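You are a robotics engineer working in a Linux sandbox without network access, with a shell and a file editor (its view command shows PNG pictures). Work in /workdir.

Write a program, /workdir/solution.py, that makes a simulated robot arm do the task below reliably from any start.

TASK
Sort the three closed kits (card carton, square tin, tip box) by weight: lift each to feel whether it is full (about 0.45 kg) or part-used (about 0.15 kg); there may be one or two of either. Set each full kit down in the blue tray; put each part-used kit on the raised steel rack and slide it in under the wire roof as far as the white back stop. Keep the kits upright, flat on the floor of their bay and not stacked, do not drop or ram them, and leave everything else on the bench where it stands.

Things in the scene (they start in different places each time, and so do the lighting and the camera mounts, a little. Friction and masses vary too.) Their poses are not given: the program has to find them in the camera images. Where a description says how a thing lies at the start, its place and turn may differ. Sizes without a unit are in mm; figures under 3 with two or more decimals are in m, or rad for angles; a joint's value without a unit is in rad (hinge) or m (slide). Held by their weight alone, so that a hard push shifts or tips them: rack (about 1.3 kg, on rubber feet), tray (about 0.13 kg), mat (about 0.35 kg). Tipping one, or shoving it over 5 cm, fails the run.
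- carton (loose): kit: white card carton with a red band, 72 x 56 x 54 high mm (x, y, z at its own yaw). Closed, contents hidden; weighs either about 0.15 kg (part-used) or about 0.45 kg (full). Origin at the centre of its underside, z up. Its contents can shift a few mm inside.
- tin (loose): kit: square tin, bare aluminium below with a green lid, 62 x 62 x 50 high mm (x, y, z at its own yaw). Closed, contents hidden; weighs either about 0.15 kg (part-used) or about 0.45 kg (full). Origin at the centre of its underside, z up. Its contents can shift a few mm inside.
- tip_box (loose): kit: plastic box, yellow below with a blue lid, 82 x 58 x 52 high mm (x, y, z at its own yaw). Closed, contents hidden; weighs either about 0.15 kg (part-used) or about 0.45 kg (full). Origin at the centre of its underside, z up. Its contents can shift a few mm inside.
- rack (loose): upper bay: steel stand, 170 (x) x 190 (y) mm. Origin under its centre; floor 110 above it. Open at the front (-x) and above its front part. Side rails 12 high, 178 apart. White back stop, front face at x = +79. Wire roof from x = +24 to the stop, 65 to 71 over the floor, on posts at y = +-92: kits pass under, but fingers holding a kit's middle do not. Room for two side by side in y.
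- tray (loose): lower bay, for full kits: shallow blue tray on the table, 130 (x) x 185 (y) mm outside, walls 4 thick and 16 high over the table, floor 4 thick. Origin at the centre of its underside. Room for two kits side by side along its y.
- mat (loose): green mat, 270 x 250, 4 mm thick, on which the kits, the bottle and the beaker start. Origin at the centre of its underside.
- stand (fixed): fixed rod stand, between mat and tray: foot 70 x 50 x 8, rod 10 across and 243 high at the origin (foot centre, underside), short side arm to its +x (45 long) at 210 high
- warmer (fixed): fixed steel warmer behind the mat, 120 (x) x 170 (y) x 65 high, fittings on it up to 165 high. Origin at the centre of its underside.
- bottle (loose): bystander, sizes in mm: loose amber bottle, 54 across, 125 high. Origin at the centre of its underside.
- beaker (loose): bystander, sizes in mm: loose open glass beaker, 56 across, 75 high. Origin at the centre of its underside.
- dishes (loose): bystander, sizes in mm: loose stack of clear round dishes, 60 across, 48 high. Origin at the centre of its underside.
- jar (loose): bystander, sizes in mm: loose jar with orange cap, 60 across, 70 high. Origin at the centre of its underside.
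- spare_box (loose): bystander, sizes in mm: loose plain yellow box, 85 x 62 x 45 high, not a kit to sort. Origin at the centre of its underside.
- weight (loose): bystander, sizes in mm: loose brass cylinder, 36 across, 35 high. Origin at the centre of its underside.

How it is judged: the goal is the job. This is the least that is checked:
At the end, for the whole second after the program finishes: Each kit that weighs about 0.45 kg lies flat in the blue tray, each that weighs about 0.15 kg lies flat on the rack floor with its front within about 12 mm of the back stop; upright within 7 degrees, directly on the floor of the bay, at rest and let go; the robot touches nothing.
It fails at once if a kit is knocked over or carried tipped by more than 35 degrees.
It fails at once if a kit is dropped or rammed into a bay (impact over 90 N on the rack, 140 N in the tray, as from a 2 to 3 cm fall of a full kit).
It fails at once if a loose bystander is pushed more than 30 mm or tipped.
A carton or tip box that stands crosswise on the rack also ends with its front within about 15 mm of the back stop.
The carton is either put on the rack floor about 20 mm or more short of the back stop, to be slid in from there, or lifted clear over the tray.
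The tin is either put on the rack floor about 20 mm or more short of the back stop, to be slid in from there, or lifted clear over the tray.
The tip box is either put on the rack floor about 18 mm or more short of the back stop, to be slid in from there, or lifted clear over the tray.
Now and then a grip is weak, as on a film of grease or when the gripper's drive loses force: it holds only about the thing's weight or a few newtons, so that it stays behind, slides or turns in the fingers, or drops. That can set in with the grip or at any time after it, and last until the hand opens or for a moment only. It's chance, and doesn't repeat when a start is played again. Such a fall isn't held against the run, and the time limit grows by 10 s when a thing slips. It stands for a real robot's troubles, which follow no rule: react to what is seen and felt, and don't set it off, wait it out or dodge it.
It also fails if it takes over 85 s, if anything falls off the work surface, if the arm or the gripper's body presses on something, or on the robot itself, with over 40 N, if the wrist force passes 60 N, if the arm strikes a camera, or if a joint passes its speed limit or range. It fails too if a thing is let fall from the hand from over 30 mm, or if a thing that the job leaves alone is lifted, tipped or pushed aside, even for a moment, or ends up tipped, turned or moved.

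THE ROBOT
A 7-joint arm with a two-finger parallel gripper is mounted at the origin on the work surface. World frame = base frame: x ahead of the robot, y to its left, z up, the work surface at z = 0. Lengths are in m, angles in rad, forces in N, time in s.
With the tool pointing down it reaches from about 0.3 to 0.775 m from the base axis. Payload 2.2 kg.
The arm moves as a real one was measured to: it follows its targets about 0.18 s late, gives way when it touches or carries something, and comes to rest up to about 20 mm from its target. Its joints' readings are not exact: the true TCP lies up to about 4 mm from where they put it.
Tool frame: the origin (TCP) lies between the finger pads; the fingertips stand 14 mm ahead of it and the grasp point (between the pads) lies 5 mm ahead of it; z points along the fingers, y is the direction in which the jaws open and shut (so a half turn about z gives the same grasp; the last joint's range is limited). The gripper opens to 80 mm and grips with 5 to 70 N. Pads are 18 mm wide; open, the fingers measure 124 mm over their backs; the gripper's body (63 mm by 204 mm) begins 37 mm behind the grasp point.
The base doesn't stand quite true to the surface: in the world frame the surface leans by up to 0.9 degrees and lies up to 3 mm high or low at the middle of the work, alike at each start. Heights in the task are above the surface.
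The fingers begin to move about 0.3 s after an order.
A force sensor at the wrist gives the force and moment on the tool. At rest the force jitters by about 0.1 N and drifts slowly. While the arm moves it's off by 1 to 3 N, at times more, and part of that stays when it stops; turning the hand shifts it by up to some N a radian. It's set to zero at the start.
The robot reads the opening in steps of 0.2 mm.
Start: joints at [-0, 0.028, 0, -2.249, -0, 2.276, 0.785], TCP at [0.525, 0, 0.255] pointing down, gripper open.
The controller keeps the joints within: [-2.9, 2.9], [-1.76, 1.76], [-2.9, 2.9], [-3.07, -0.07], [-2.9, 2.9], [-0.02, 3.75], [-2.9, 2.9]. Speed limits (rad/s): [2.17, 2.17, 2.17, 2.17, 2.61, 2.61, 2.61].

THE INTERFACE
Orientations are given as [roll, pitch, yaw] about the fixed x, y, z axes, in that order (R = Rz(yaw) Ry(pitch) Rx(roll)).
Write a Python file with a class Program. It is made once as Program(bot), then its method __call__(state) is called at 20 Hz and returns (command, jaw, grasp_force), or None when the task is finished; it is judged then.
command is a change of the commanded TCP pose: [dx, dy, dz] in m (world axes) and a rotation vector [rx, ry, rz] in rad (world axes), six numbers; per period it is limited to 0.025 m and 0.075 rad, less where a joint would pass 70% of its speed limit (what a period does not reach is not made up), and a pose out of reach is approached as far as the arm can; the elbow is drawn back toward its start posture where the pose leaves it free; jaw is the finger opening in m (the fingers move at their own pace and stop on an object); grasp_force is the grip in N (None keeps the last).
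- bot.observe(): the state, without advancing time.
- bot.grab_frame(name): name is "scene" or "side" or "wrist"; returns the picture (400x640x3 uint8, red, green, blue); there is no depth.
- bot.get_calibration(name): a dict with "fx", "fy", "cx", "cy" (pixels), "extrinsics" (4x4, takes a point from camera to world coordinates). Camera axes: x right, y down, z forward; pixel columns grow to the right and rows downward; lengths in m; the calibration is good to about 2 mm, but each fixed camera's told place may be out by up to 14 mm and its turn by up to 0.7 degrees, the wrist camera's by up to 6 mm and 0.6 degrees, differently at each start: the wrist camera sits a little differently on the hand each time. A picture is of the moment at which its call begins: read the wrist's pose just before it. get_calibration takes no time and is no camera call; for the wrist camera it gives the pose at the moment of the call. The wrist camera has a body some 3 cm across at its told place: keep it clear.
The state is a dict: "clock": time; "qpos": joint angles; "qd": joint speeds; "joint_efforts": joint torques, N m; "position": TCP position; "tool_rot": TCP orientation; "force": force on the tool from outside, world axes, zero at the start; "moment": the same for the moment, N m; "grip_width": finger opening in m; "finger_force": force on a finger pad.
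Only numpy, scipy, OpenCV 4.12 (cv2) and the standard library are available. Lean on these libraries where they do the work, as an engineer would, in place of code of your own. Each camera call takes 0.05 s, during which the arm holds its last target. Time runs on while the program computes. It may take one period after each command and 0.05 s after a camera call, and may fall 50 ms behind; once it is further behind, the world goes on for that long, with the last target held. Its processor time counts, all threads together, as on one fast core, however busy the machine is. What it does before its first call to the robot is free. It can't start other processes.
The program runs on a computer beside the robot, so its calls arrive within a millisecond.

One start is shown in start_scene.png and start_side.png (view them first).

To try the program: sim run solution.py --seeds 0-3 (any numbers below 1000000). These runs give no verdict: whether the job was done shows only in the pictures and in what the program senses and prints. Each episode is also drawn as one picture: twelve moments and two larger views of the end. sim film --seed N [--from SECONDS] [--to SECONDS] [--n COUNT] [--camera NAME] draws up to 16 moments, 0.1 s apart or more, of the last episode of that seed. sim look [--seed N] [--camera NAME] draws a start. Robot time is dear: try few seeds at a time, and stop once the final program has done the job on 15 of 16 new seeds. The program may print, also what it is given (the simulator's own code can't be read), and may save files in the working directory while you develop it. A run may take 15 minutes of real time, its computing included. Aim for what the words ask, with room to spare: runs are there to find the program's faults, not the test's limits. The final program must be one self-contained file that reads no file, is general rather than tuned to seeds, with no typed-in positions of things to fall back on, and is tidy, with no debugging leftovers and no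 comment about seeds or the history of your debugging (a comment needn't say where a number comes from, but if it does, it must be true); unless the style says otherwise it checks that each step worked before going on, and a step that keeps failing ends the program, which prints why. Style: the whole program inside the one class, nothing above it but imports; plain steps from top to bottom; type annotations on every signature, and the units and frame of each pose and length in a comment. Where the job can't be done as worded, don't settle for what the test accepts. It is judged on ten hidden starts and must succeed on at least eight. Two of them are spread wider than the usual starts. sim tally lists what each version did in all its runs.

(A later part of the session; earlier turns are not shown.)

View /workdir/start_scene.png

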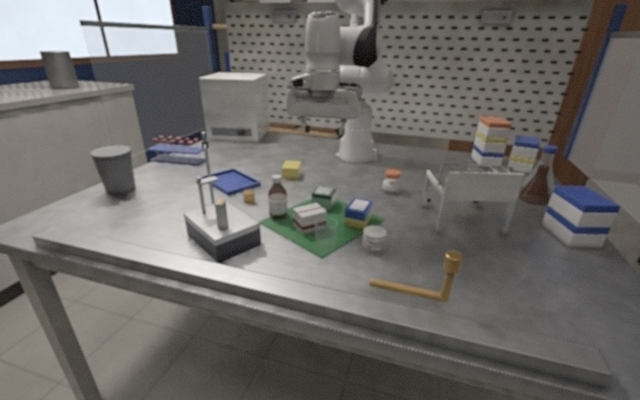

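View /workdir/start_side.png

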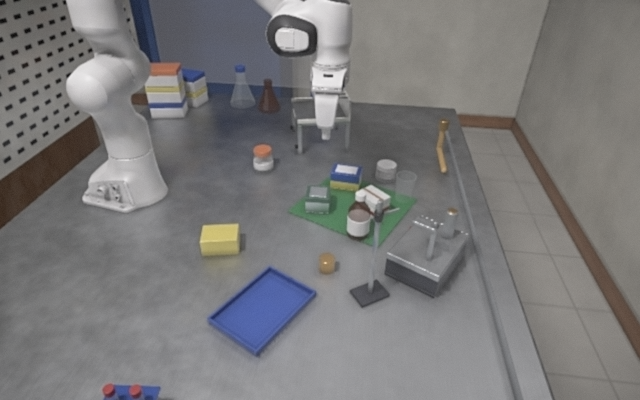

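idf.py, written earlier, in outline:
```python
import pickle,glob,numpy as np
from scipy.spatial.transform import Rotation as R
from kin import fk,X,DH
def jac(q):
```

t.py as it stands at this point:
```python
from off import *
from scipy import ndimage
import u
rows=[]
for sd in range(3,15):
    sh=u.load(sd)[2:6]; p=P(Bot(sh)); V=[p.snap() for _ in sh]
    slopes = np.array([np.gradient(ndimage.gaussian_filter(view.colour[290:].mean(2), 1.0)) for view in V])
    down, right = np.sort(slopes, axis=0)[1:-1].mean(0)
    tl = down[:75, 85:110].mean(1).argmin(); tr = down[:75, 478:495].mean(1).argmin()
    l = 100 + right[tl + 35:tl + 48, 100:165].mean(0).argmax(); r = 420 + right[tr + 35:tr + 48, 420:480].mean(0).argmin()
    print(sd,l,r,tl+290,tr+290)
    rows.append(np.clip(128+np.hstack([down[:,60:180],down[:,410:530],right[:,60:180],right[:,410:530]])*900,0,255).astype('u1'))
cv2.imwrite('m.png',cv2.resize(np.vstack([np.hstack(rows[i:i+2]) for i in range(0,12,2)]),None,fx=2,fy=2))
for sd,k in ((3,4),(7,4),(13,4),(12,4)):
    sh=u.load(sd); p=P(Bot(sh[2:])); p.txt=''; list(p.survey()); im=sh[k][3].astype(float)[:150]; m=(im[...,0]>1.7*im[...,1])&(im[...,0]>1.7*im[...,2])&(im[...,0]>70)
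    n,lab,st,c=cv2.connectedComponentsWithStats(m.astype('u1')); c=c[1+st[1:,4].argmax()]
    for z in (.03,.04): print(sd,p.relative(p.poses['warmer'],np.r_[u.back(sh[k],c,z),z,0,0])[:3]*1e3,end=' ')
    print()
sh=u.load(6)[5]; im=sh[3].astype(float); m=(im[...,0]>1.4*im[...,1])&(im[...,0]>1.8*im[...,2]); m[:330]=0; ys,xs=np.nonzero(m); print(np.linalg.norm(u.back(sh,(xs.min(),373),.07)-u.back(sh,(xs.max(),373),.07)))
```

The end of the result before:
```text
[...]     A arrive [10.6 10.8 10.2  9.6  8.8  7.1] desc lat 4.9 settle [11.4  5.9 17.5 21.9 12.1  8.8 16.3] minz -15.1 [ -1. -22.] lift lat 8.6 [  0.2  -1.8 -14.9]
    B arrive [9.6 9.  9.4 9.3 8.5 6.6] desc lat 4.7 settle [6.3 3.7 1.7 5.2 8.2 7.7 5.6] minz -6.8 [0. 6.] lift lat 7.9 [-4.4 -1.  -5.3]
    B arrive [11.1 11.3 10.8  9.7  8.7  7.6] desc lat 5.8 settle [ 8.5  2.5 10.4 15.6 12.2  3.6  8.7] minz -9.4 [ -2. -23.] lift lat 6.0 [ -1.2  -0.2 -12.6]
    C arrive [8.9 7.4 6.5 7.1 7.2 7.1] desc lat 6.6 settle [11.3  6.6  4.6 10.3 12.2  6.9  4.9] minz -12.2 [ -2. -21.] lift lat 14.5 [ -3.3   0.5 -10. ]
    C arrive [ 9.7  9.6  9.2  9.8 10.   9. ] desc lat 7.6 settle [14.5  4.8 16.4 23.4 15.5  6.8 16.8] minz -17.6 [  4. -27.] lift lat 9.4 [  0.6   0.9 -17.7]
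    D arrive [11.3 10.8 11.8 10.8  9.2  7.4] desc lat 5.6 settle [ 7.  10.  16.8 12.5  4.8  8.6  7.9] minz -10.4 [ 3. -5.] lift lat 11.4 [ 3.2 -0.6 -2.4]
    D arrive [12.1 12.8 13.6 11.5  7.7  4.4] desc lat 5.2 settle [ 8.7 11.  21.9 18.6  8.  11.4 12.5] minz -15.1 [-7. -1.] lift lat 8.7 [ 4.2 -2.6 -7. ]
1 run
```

```bash
cd /workdir; cat > t.py <<'E'
from idf import *
shots,log,ev,mount,poses=pickle.load(open('runs/seed100.pkl','rb'))
rows=recon(100)
for r,l in zip(rows,log):
    if 5<r[0]<10.3 : print(f'{r[0]:.2f}',((l[0]['position']-l[1][:3])*1e3).round(1),((r[3]-r[1])*1e3).round().astype(int),(r[2]*1e3).round().astype(int),r[6].round(1),(r[4]*1e3).round(1))
E
python3 t.py
```

```text
5.05 [-37.1  26.9 -20.5] [ -37  204  -32  338   36 -170  203] [-208  640 -160 1156   -1 -541  846] [ -0.9 -28.4  -0.5  24.8   0.8   1.6   0.6] [  8.1  -4.9   5.   10.9  -0.9 -46.7]
5.10 [-33.4  23.8 -18.7] [ -31  194  -29  321   40 -160  186] [-187  656 -145 1157   -1 -529  827] [ -0.8 -29.7  -0.4  24.6   1.2   1.6   0.6] [  6.5  -5.3   4.    0.1  -0.1 -33.5]
5.15 [-28.8  20.3 -16.8] [ -25  178  -26  293   43 -147  163] [-170  656 -126 1131   45 -513  793] [ -0.6 -31.1  -0.3  24.5   1.8   1.5   0.5] [  4.8  -3.7   2.9   0.5  -0.4 -24.1]
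5.20 [-23.3  16.9 -14.6] [ -20  155  -21  256   40 -129  135] [-154  638  -97 1073  119 -478  707] [ -0.6 -32.4  -0.3  24.4   1.5   1.5   0.5] [  2.8  -1.9   1.7   0.3  -0.7 -13.6]
5.25 [-16.9  13.  -12.1] [ -14  126  -15  207   35 -106  105] [-135  596  -80  981  109 -428  601] [ -0.4 -33.8  -0.2  24.2   1.5   1.5   0.5] [ 0.6  0.   0.4 -0.1 -0.9 -1.8]
5.30 [-9.6  8.3 -9.3] [ -7  89  -8 147  28 -80  70] [-116  534  -53  855   88 -358  485] [ -0.2 -35.   -0.1  24.    1.5   1.5   0.4] [-1.8  2.2 -1.1 -0.3 -1.1 11.2]
5.35 [-2.6  3.9 -6.8] [ -1  34  -2  65  17 -42  39] [ -92  450  -26  692   63 -273  353] [  0.1 -36.1   0.2  23.8   1.5   1.5   0.4] [-6.9  2.2  0.4 -3.7 -9.5 15.5]
5.40 [ 3.   1.  -5.5] [  2   4   2  25   8 -13  12] [ -64  341    1  489   34 -173  205] [  0.4 -37.1   0.4  23.6   1.5   1.5   0.4] [  0.5  -0.4   2.5  -7.9 -15.6  16.2]
5.45 [ 6.9 -0.4 -5.4] [  3 -14   4   1   0  -6  -8] [ -8 197   2 242  -1 -38  64] [  0.2 -38.7   0.5  23.7   1.5   1.6   0.4] [-1.2 -0.2  0.6 -6.2 -0.5 16.8]
5.50 [ 8.6 -0.4 -6.3] [  4 -25   3 -10  -7  -4 -15] [ 1 44 21 14 -3 -6  1] [ -0.1 -40.    0.3  25.3   1.1   2.4   0.3] [-1.4 -0.6  0.8 -5.7 -0.6  8.3]
5.55 [ 8.7  0.4 -6.6] [  3 -31   3 -15  -8  -3 -19] [ -2 -11  29   4   2  -5   2] [ -0.2 -39.9   0.2  25.1   0.7   2.6  -0.1] [-1.2 -0.1  0.9 -0.5 -1.6  3.2]
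5.60 [ 8.8  1.4 -6. ] [  1 -35   2 -19  -9  -1 -20] [ -2 -24  35   0   2   0  -1] [ -0.5 -39.6  -0.   24.7   0.2   2.5  -0.3] [-1.3 -0.6  0.9 -0.6 -1.5  0.7]
5.65 [ 8.9  2.4 -5.1] [  0 -38   0 -24  -9   0 -20] [ -1 -38  32  -2   0  -4   0] [ -0.8 -39.5  -0.2  24.4   0.1   2.4  -0.4] [-1.3 -0.7  0.7 -0.6 -1.3 -0.8]
5.70 [ 8.9  3.3 -3.8] [ -1 -41  -1 -29 -10   2 -20] [  1 -45  26   2  -1   1   1] [ -1.1 -39.3  -0.4  24.   -0.    2.4  -0.4] [-1.3 -0.8  0.5 -0.6 -1.  -1. ]
5.75 [ 8.8  3.9 -2.4] [ -2 -43  -3 -34 -11   3 -20] [ -1 -50  12   1   1   0   1] [ -1.3 -39.1  -0.4  23.6  -0.1   2.3  -0.4] [-1.3 -1.   0.3 -0.6 -0.6 -1.2]
5.80 [ 8.7  4.  -0.8] [ -3 -44  -4 -39 -12   4 -21] [ -2 -56  -1  -3   0   0  -1] [ -1.5 -38.8  -0.4  23.3  -0.1   2.3  -0.4] [-1.3 -1.   0.1 -0.6 -0.3 -1.3]
5.85 [8.4 4.  0.8] [ -4 -44  -4 -43 -13   6 -21] [ -7 -60  -2 -18 -10   3   2] [ -1.7 -38.5  -0.5  23.1  -0.1   2.3  -0.4] [-1.2 -0.7 -0.1 -0.5  0.1 -0.7]
5.90 [7.7 3.7 2.1] [ -4 -44  -4 -46 -13   7 -21] [-11 -69   1 -42 -14  -1   1] [ -1.9 -38.3  -0.6  23.   -0.2   2.3  -0.4] [-1.1 -0.5 -0.3 -0.4  0.3 -0.5]
5.95 [6.8 3.2 3. ] [ -4 -43  -4 -48 -13   9 -21] [-19 -72   0 -62 -18   3   3] [ -1.9 -38.1  -0.5  23.   -0.1   2.3  -0.4] [-1.  -0.4 -0.4 -0.4  0.4 -0.5]
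6.00 [5.7 2.5 3.6] [ -4 -42  -4 -48 -13  10 -21] [-27 -70   0 -72 -18   2   0] [ -1.7 -37.9  -0.3  23.   -0.1   2.4  -0.4] [-0.8 -0.3 -0.5 -0.3  0.4 -0.3]
6.05 [4.4 1.6 4.5] [ -3 -39  -3 -52 -12  16 -21] [-30 -68   0 -82 -17  -2  -1] [ -1.6 -37.7  -0.1  23.1  -0.1   2.5  -0.5] [-0.6 -0.2 -2.2 -0.2  0.4 -0.1]
6.10 [3.1 0.8 6.5] [ -3 -36  -3 -59 -12  27 -21] [-27 -63  -1 -84 -16   0   0] [ -1.4 -37.6   0.1  23.1  -0.1   2.5  -0.5] [-0.4 -0.1 -4.3 -0.2  0.2  0. ]
6.15 [1.7 0.  9.2] [ -2 -32  -2 -67 -11  39 -21] [-29 -55   5 -84 -12  -1   2] [ -1.4 -37.3   0.2  22.9  -0.1   2.6  -0.5] [-0.2  0.1 -5.1 -0.2  0.   0.4]
6.20 [ 0.5 -0.6 12.6] [ -1 -24  -1 -74 -11  53 -21] [ -29  -46   12 -104  -10   30   -1] [ -1.3 -36.6   0.3  22.5  -0.1   2.7  -0.5] [ 0.3  0.4 -8.1  0.1  3.8  0.9]
6.25 [-0.5 -1.  16. ] [  0 -10   0 -81 -11  65 -22] [ -28  -31   18 -141   -5  101   -2] [ -1.2 -36.    0.3  22.1  -0.1   2.7  -0.5] [  0.8   0.6 -11.6   0.5   8.7   1.2]
6.30 [-1.1 -1.2 19. ] [  1   9   1 -83 -10  75 -22] [ -25  -16   23 -181   -6  168    1] [ -1.2 -35.2   0.4  21.7  -0.1   2.6  -0.5] [  1.2   0.7 -14.9   1.1  13.4   1.4]
6.35 [-1.5 -1.2 21.1] [  1  15   2 -85  -9  82 -22] [ -21    2   29 -243   -4  222    0] [ -1.1 -34.1   0.5  21.4  -0.2   2.6  -0.5] [ 0.4  0.8 -7.5  0.6  0.6  1.2]
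6.40 [-2.4 -0.8 21.6] [  1  19   2 -83  -7  87 -22] [ -16   10   37 -319   -9  264    0] [ -1.1 -32.1   0.5  21.1  -0.2   2.5  -0.5] [ 0.5  0.8 -7.   1.  -0.9  0.8]
6.45 [-3.5 -0.1 20.4] [  1  23   2 -77  -5  90 -22] [ -10   61   39 -350   -9  303   -1] [ -1.1 -32.4   0.4  21.7  -0.2   2.6  -0.5] [ 0.6  0.6 -6.9  1.7 -1.7  0. ]
6.50 [-4.2  0.9 17.8] [  0  24   2 -70  -1  92 -23] [  -5  105   40 -341    3  354   -1] [ -1.3 -33.9   0.3  22.6  -0.1   2.7  -0.5] [ 0.7  0.4 -6.7  2.3 -2.5 -0.9]
6.55 [-4.4  1.9 14.6] [ -2  24   1 -64   3  91 -23] [  -3  135   42 -314    0  385    0] [ -1.5 -35.1   0.1  23.2  -0.    2.7  -0.4] [ 0.7  0.  -6.4  2.7 -3.1 -1.8]
6.60 [-4.   2.8 11.3] [ -4  21   0 -59   7  89 -24] [  -5  151   44 -278    0  395    0] [ -1.7 -36.   -0.1  23.4   0.1   2.7  -0.4] [ 0.6 -0.3 -5.9  3.1 -3.5 -2.8]
6.65 [-3.4  3.5  8.2] [ -7  18  -1 -54  12  85 -25] [ -13  157   41 -251   -1  394   -1] [ -1.9 -36.7  -0.2  23.5   0.2   2.7  -0.4] [ 0.5 -0.6 -5.3  3.5 -3.7 -3.7]
6.70 [-2.7  3.9  5.3] [ -8  14  -1 -50  16  80 -25] [ -22  147   35 -222    0  383    1] [ -2.  -37.2  -0.4  23.6   0.4   2.7  -0.4] [ 0.4 -0.6 -4.5  2.4 -3.5 -2.9]
6.75 [-2.   3.9  2.5] [ -9  10  -2 -46  16  73 -26] [ -29  130   31 -201   -1  364    1] [ -2.2 -37.5  -0.5  23.5   0.7   2.7  -0.3] [ 0.2 -0.9 -3.5 -0.4 -2.9 -1.3]
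6.80 [-1.4  3.5 -0.2] [-10   5  -2 -41  17  64 -26] [ -40  110   26 -186    0  340    0] [ -2.1 -37.7  -0.4  23.5   0.9   2.7  -0.3] [ 0.1 -0.8 -2.4 -0.3 -2.6 -1.1]
6.85 [-1.   2.7 -2.9] [-10   1  -2 -35  17  54 -26] [ -47   93   20 -167   -1  307   -1] [ -1.9 -37.9  -0.3  23.5   0.9   2.7  -0.4] [ 0.1 -0.4 -1.1 -0.1 -2.3 -0.5]
6.90 [-0.7  1.7 -5.9] [ -9  -4  -1 -28  17  41 -26] [ -48   73   17 -149    2  267    1] [ -1.7 -38.1  -0.1  23.5   0.9   2.7  -0.4] [ 0.1 -0.2  0.4  0.  -2.  -0.3]
6.95 [-0.6  0.6 -9.2] [ -9 -18   0 -19  17  26 -26] [ -48   50   15 -124    0  218    1] [ -1.5 -38.3   0.1  23.6   0.9   2.7  -0.4] [  0.3  -0.1   7.4  -0.7 -10.1  -0. ]
7.00 [ -0.6  -0.5 -12.1] [ -8 -40   0   7  16  -8 -26] [-47  30  14 -96  -1 162  -1] [ -1.3 -38.5   0.2  23.8   1.    2.7  -0.4] [  1.4   0.1  18.9  -0.6 -15.    0.5]
7.05 [ -0.7  -1.4 -13.8] [ -6 -42   2  34  17 -29 -26] [-39   2  17 -59   2 106   0] [ -1.2 -39.9   0.3  24.6   1.    2.9  -0.4] [  4.2  -0.   10.8  -1.3 -10.9   1.2]
7.10 [ -0.3  -2.1 -13.7] [ -5 -44   3  38  16 -37 -26] [-30 -22  15   8  -3  51   2] [ -1.2 -43.1   0.4  26.8   1.    2.9  -0.4] [ 0.1  0.8  2.   0.3 -0.6  1.4]
7.15 [  0.5  -2.5 -11.1] [ -4 -42   4  38  16 -42 -26] [-24 -85  21  71  -2   8   0] [ -1.1 -44.2   0.4  28.2   1.    2.9  -0.4] [0.  1.  1.6 0.4 0.1 1.6]
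7.20 [ 2.4 -2.8 -5.3] [ -3 -38   4  34  16 -46 -26] [ -16 -131   25  137    1    5    3] [ -1.1 -41.7   0.5  26.3   1.    2.1  -0.4] [-0.2  1.   0.7  0.6  1.7  1.6]
7.25 [ 4.7 -2.7  2.3] [ -3 -30   4  27  16 -49 -26] [ -11 -160   29  131    1   -9   -1] [ -1.1 -39.2   0.5  24.6   1.    1.5  -0.4] [-0.6  0.9 -0.8  0.9  4.3  1.3]
7.30 [ 6.3 -2.2  9.8] [ -3 -10   4  12  16 -50 -26] [  -5 -164   34  100    3  -73   -1] [ -1.2 -37.4   0.4  23.8   1.    1.4  -0.4] [ -3.2   1.  -11.8   3.3  23.7   0.8]
7.35 [ 6.8 -1.3 16.1] [ -4  17   3  -7  15 -48 -26] [  -1 -148   35   61    2 -104    1] [ -1.3 -36.1   0.3  23.4   1.    1.4  -0.4] [ -5.3   0.9 -19.3   4.8  37.1   0.2]
7.40 [ 6.3 -0.2 20.3] [ -5  28   2 -21  15 -44 -25] [   1 -107   35    6    0 -131    2] [ -1.5 -33.4   0.2  21.7   1.    1.1  -0.4] [-4.3  0.2 -8.4  2.3 18.2 -0.4]
7.45 [ 4.8  1.1 21.3] [ -6  35   1 -22  14 -37 -25] [  -1   -3   30   -3    0 -204    0] [ -1.7 -30.6   0.1  19.3   0.9   1.   -0.3] [-0.8 -0.7 -3.  -0.   6.  -0.9]
7.50 [ 2.1  2.4 18.2] [ -7  37  -1 -21  13 -19 -25] [  -3   61   27  -98    0 -199   -1] [ -1.9 -30.4  -0.1  19.4   0.9   1.2  -0.3] [ 0.9 -1.4 -1.9 -1.7 -2.7 -1.4]
7.55 [-1.3  3.5 11.5] [ -9  36  -2 -13  12   7 -25] [ -10  119   23 -167    0  -86    1] [ -2.  -32.8  -0.2  21.4   0.8   1.6  -0.3] [  3.4  -2.1  -0.1  -4.  -15.1  -1.6]
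7.60 [-4.2  4.   3.3] [-10  30  -3   7  10  16 -25] [ -16  166   15 -154   -3   -7    0] [ -2.1 -35.4  -0.3  23.1   0.8   2.   -0.3] [  5.2  -2.    5.3  -4.6 -18.1  -1.1]
7.65 [-6.3  4.  -4.8] [-10  22  -3  35   9  18 -25] [-25 187   5 -83  -1  -1   2] [ -2.2 -37.7  -0.4  24.4   0.7   3.   -0.4] [  7.3  -1.8  10.2  -5.4 -23.3  -0.3]
7.70 [ -6.9   3.2 -11.2] [ -9   5  -3  42   7  18 -24] [-35 182  -1 -10   0 100   0] [ -2.  -39.8  -0.2  25.5   0.7   3.3  -0.4] [  1.8  -0.8   6.9  -3.4 -13.4  -0.2]
7.75 [ -5.7   1.9 -15.1] [ -8 -20  -3  46   6  10 -23] [-39 117   1   6  -1 218   1] [ -1.7 -41.4   0.   27.3   0.6   3.2  -0.4] [  1.3  -0.6  12.7  -4.2 -21.4  -0.1]
7.80 [ -3.1   0.3 -16.6] [ -6 -30  -2  50   3 -34 -21] [-38  43  -3  59   4 213   1] [ -1.4 -42.1   0.2  27.7   0.5   3.   -0.4] [-5.   0.7  3.5  1.8 20.8 -0.1]
7.85 [ -0.1  -1.3 -15.9] [ -4 -35  -1  53  -1 -56 -19] [-34 -14  -1 134   1 132  -1] [ -1.3 -42.7   0.3  27.5   0.5   3.   -0.5] [-0.6  0.3  5.1 -2.3  2.1  0.1]
7.90 [  3.3  -2.7 -13.5] [ -2 -38  -1  52  -5 -72 -16] [-25 -52   0 201   0 -11   2] [ -1.2 -42.    0.5  26.    0.4   2.1  -0.4] [-0.4  0.5  5.1 -3.   1.1  0.3]
7.95 [  6.   -3.7 -10.4] [  0 -39   0  50  -9 -85 -12] [ -19 -105    3  182    1  -73    0] [ -1.1 -40.7   0.6  25.1   0.3   1.4  -0.4] [-0.8  0.8  4.9 -3.1  2.9  0.1]
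8.00 [ 7.4 -4.1 -7.4] [  2 -37   1  48 -10 -93  -7] [  -6 -136    7  165    1 -179    0] [ -1.  -39.9   0.6  25.    0.1   1.5  -0.4] [-0.9  1.4  4.8  0.6  3.4 -2.4]
8.05 [ 7.7 -3.9 -4.8] [  3 -34   1  49 -10 -99  -2] [   1 -147   13  151    1 -239   -1] [ -1.  -39.1   0.6  24.9  -0.1   1.5  -0.3] [-0.9  1.4  4.7  0.7  4.  -3.3]
8.10 [ 7.3 -3.3 -2.6] [   4  -29    1   50  -11 -101    4] [  -2 -151   23  138    3 -278   -1] [ -1.  -38.5   0.5  24.8  -0.2   1.6  -0.2] [-0.9  1.1  4.4  0.6  4.2 -4.2]
8.15 [ 6.4 -2.2 -0.8] [   5  -24    1   51  -11 -101   11] [  -1 -143   31  133    3 -297    1] [ -1.1 -38.1   0.4  24.8  -0.1   1.6  -0.1] [-0.8  0.7  3.9  0.5  4.2 -5.2]
8.20 [ 5.4 -1.   0.9] [  4 -19   0  52 -12 -99  14] [   0 -128   34  134    0 -307   -2] [ -1.2 -37.7   0.3  24.9  -0.1   1.6   0.1] [-0.7  0.3  3.2  0.2  4.  -2.9]
8.25 [4.2 0.2 2.6] [  3 -14  -1  51 -13 -93  15] [   1 -107   31  132    0 -305    1] [ -1.3 -37.5   0.1  24.9  -0.1   1.6   0.2] [-0.6 -0.2  2.3 -0.1  3.6 -0.4]
8.30 [3.  1.4 4.6] [  2  -9  -2  48 -14 -85  15] [   1  -87   27  136   -1 -294   -2] [ -1.4 -37.2   0.   24.9  -0.1   1.6   0.3] [-0.5 -0.5  1.1 -0.3  3.1 -0.9]
8.35 [2.  2.2 7. ] [  1  -2  -3  42 -15 -73  16] [  -1  -67   16  133    1 -270    1] [ -1.5 -37.   -0.   24.8  -0.2   1.6   0.4] [-0.3 -0.8 -1.5 -0.3  4.4 -1.3]
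8.40 [1.1 2.8 9.9] [  0  13  -4  32 -16 -57  16] [  -2  -49    9  124   -3 -233   -1] [ -1.6 -36.7  -0.1  24.6  -0.2   1.6   0.4] [ 0.1 -1.  -8.8  0.7 12.9 -1.6]
8.45 [ 0.4  2.9 12.7] [ -1  34  -5   6 -16 -24  17] [   0  -25   -1  100  -11 -185    0] [ -1.7 -36.1  -0.1  24.2  -0.2   1.6   0.4] [ -0.7  -0.6 -19.3   1.1  17.1  -1.3]
8.50 [-0.1  2.8 14.3] [ -1  37  -5 -15 -16  -2  17] [  -6    4    0   59  -15 -129    2] [ -1.8 -34.5  -0.2  23.2  -0.2   1.4   0.4] [-1.7 -0.4 -8.5  0.1  5.2 -1.2]
8.55 [-1.   2.5 14. ] [ -1  39  -5 -18 -16   7  18] [-14  28   0 -11 -22 -73   1] [ -1.8 -31.   -0.1  20.9  -0.2   1.4   0.5] [ 0.1 -0.5 -2.1 -0.5  0.6 -0.9]
8.60 [-1.9  1.9 11. ] [ -1  38  -5 -18 -15  12  18] [-18  96   3 -70 -19  -9   2] [ -1.7 -30.5  -0.1  20.   -0.2   1.6   0.5] [ 0.2 -0.4 -1.6 -0.5 -0.3 -0.7]
8.65 [-3.1  1.3  5. ] [  0  32  -5 -14 -15  16  19] [ -21  150    3 -110  -18   -6    1] [ -1.6 -33.1  -0.   21.9  -0.2   2.3   0.5] [ 0.4 -0.2 -0.7 -0.6 -1.9 -0.5]
8.70 [-4.4  0.6 -2.4] [  1  18  -4 -10 -14  20  20] [-25 185   0 -95 -18  17  -1] [ -1.5 -35.7   0.1  23.3  -0.1   2.8   0.5] [ 0.5  0.   3.4 -1.4 -8.7 -0.2]
8.75 [-5.  -0.1 -9.7] [  2 -10  -3  -6 -13  22  20] [-21 188   1 -68 -15  71  -1] [ -1.4 -37.6   0.2  24.1  -0.1   2.9   0.5] [  0.5   0.3  11.9  -2.9 -22.6   0.2]
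8.80 [ -4.8  -0.8 -15.7] [  3 -27  -3  -2 -13  20  21] [-12 162   0 -34  -9 103   4] [ -1.3 -39.5   0.2  24.9  -0.1   3.    0.5] [  1.2   0.5   6.3  -1.7 -13.3   0.6]
8.85 [ -3.9  -1.3 -19.6] [  4 -37  -2   2 -12  17  21] [ -8  97   2  -1  -5 125   1] [ -1.3 -42.3   0.3  26.3  -0.1   3.1   0.5] [ 1.3  0.7  3.7 -0.7 -8.6  0.7]
8.90 [ -2.5  -1.8 -20.4] [  5 -44  -1   5 -11  11  22] [ -3 -12   0   2   0 142   0] [ -1.2 -42.7   0.4  26.5  -0.1   2.9   0.5] [ 0.9  0.6  3.7 -0.5 -7.7  0.3]
8.95 [ -1.   -1.9 -18.5] [  5 -45  -1   7 -11   4  22] [  0 -77   7   3   1 132   0] [ -1.1 -42.    0.5  26.4  -0.1   2.8   0.5] [ 0.7  0.5  3.5 -0.3 -6.5  0.1]
9.00 [  0.2  -1.8 -14.9] [  5 -43  -1  10 -10  -7  23] [  -3 -121   14   11    0   79    1] [ -1.1 -41.    0.5  26.1  -0.    2.7   0.5] [-0.4  0.6  2.7  0.6 -0.3  0. ]
9.05 [  2.   -2.5 -10.1] [  5 -48   4 -11 -11  -3 -15] [   0 -147   20   20    2   33    9] [ -1.2 -39.9   0.4  25.7  -0.    2.7   0.5] [-3.7  3.7 -1.9 -0.2  1.8 43.2]
9.10 [ 5.3 -4.9 -4.4] [  9 -61  10 -39 -12   4 -39] [   0 -156   23   21   -1    3   12] [ -1.3 -38.7   0.3  25.2  -0.    2.6   0.5] [-5.6  6.9 -0.2  0.3 -0.4 34.9]
9.15 [ 9.9 -8.9  1.4] [ 12 -77  17 -74 -13  13 -70] [   0 -159   32   -2    0   -2    1] [ -0.6 -37.3   1.   23.9  -0.1   2.3  -0.1] [-7.1  7.4 -1.1  0.1  0.8 41.7]
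9.20 [ 15.9 -13.9   6.7] [  15  -96   23 -112  -14   24 -105] [   2 -134   65  -10  -11   10  -53] [  0.3 -36.9   1.8  22.3  -0.2   2.1  -0.7] [-8.3  8.4 -2.   0.3  1.8 48.7]
9.25 [ 22.7 -18.9  11.2] [  19 -118   30 -153  -13   35 -138] [   2 -153  115  -89   -5    0 -234] [  0.8 -37.    1.9  21.4  -0.2   2.1  -0.7] [-9.4  9.3 -2.6  0.3  2.5 54.5]
9.30 [ 29.3 -23.5  14.1] [  22 -140   35 -190  -13   47 -166] [   0 -203  155 -228    0    0 -399] [  1.1 -37.3   1.9  21.3  -0.1   2.3  -0.7] [-10.3   9.9  -3.    0.1   2.7  59.2]
9.35 [ 34.8 -27.4  15.6] [  26 -160   40 -221  -12   59 -189] [   7 -272  189 -377    0   22 -534] [  1.5 -37.4   1.8  21.6  -0.1   2.6  -0.7] [-11.   10.4  -3.2  -0.2   2.3  62.7]
9.40 [ 39.5 -30.9  15.9] [  29 -178   43 -246  -11   69 -207] [  37 -344  190 -522    1   86 -652] [  2.  -37.3   2.1  21.8  -0.    2.6  -0.7] [-11.5  10.7  -3.2  -0.5   1.7  65. ]
9.45 [ 43.4 -33.6  15.4] [  33 -193   46 -264   -9   75 -221] [  88 -415  184 -649    1  147 -744] [  2.  -37.    2.1  22.1   0.1   2.6  -0.7] [-11.8  10.9  -3.1  -0.8   1.1  66.2]
9.50 [ 46.3 -35.6  14.4] [  37 -205   47 -275   -6   78 -230] [ 132 -480  179 -751    1  190 -810] [  1.8 -36.4   2.   22.3   0.1   2.6  -0.7] [-11.9  10.8  -2.9  -1.    0.6  66.2]
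9.55 [ 48.1 -36.7  13. ] [  40 -213   47 -279   -3   78 -235] [ 174 -544  172 -828    0  217 -855] [  1.6 -35.6   1.8  22.5   0.2   2.6  -0.7] [-11.8  10.5  -2.7  -1.1   0.   65. ]
9.60 [ 48.8 -36.9  11.6] [  44 -218   46 -278    0   77 -236] [ 211 -591  170 -878   -1  228 -881] [  1.3 -34.6   1.4  22.7   0.3   2.7  -0.6] [-11.5  10.1  -2.4  -1.1  -0.5  62.7]
9.65 [ 48.3 -36.3  10.3] [  47 -218   43 -271    3   73 -233] [ 241 -632  163 -907    1  230 -886] [  0.9 -33.4   1.   22.8   0.4   2.7  -0.6] [-10.9   9.5  -2.1  -1.   -0.8  59.2]
9.70 [ 46.7 -35.    9.1] [  49 -214   39 -259    9   69 -227] [ 270 -660  155 -910    0  222 -877] [  0.5 -32.    0.6  22.9   0.5   2.7  -0.6] [-10.1   9.1  -1.9   1.6  -1.2  53.3]
9.75 [ 43.9 -33.2   8.1] [  51 -206   34 -244   18   64 -217] [ 288 -675  145 -902    0  210 -852] [  0.2 -30.5   0.1  22.9   0.6   2.7  -0.6] [-9.   8.6 -1.6  4.8 -1.4 45.9]
9.80 [ 40.1 -30.9   7.3] [  51 -194   28 -224   28   59 -203] [ 304 -677  130 -874    0  193 -809] [ -0.1 -28.9  -0.3  23.    0.8   2.7  -0.5] [-7.8  7.6 -1.4  5.8 -1.4 38.5]
9.85 [ 35.3 -28.2   6.6] [  50 -178   21 -201   30   54 -186] [ 310 -665  112 -827   -1  176 -749] [ -0.4 -27.3  -0.7  23.    1.2   2.7  -0.5] [-6.2  5.3 -1.1  0.2 -1.4 33.5]
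9.90 [ 29.6 -25.    5.9] [  46 -157   14 -176   31   48 -166] [ 312 -640   89 -771   15  163 -674] [ -0.6 -25.8  -1.1  23.    1.6   2.7  -0.5] [-4.5  3.9 -0.9  0.7 -1.2 24.2]
9.95 [ 23.1 -21.    5.1] [  39 -133    6 -147   29   43 -142] [ 300 -594   70 -700   56  150 -606] [ -1.  -24.3  -1.5  23.1   1.5   2.7  -0.5] [-2.5  2.2 -0.6  0.8 -0.9 13.6]
10.00 [ 16.  -16.5   4.3] [  30 -106   -1 -116   26   37 -114] [ 268 -536   49 -620   56  131 -526] [ -1.2 -23.   -1.8  23.2   1.4   2.8  -0.5] [-0.3  0.3 -0.3  0.8 -0.6  1.9]
10.05 [  8.2 -11.6   3.4] [ 18 -75  -8 -82  22  32 -82] [ 226 -463   30 -526   43  118 -430] [ -1.5 -21.8  -2.1  23.3   1.4   2.8  -0.4] [  2.1  -1.8   0.1   0.8  -0.3 -11. ]
10.10 [ 1.1 -7.3  2.5] [  8 -33 -12 -40  19  27 -55] [ 173 -380    7 -422   31  101 -316] [ -1.7 -20.8  -2.4  23.4   1.4   2.8  -0.4] [  6.2  -0.8  -0.7   1.7   2.  -11.3]
10.15 [-4.2 -4.8  1.8] [  3  -8 -14  -8  19  23 -38] [  98 -278   -2 -312   11   93 -183] [ -1.8 -20.   -2.7  23.6   1.4   2.9  -0.4] [ 4.6  0.8  2.6  1.9 -5.4 -4. ]
10.20 [-7.5 -4.1  1.4] [  1   8 -15   9  19  15 -33] [  14 -161   -2 -183   -1   83  -69] [ -1.5 -19.1  -2.7  23.7   1.4   2.9  -0.4] [ 0.6  0.3 -0.4  0.5  4.1  0.4]
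10.25 [-8.4 -4.4  1.3] [  2  17 -15  19  20   3 -36] [ -1 -27 -22 -40   0  83 -10] [ -1.1 -19.3  -2.3  23.9   1.4   3.   -0.5] [-0.1  0.5 -0.8  0.   8.1  5.8]
```

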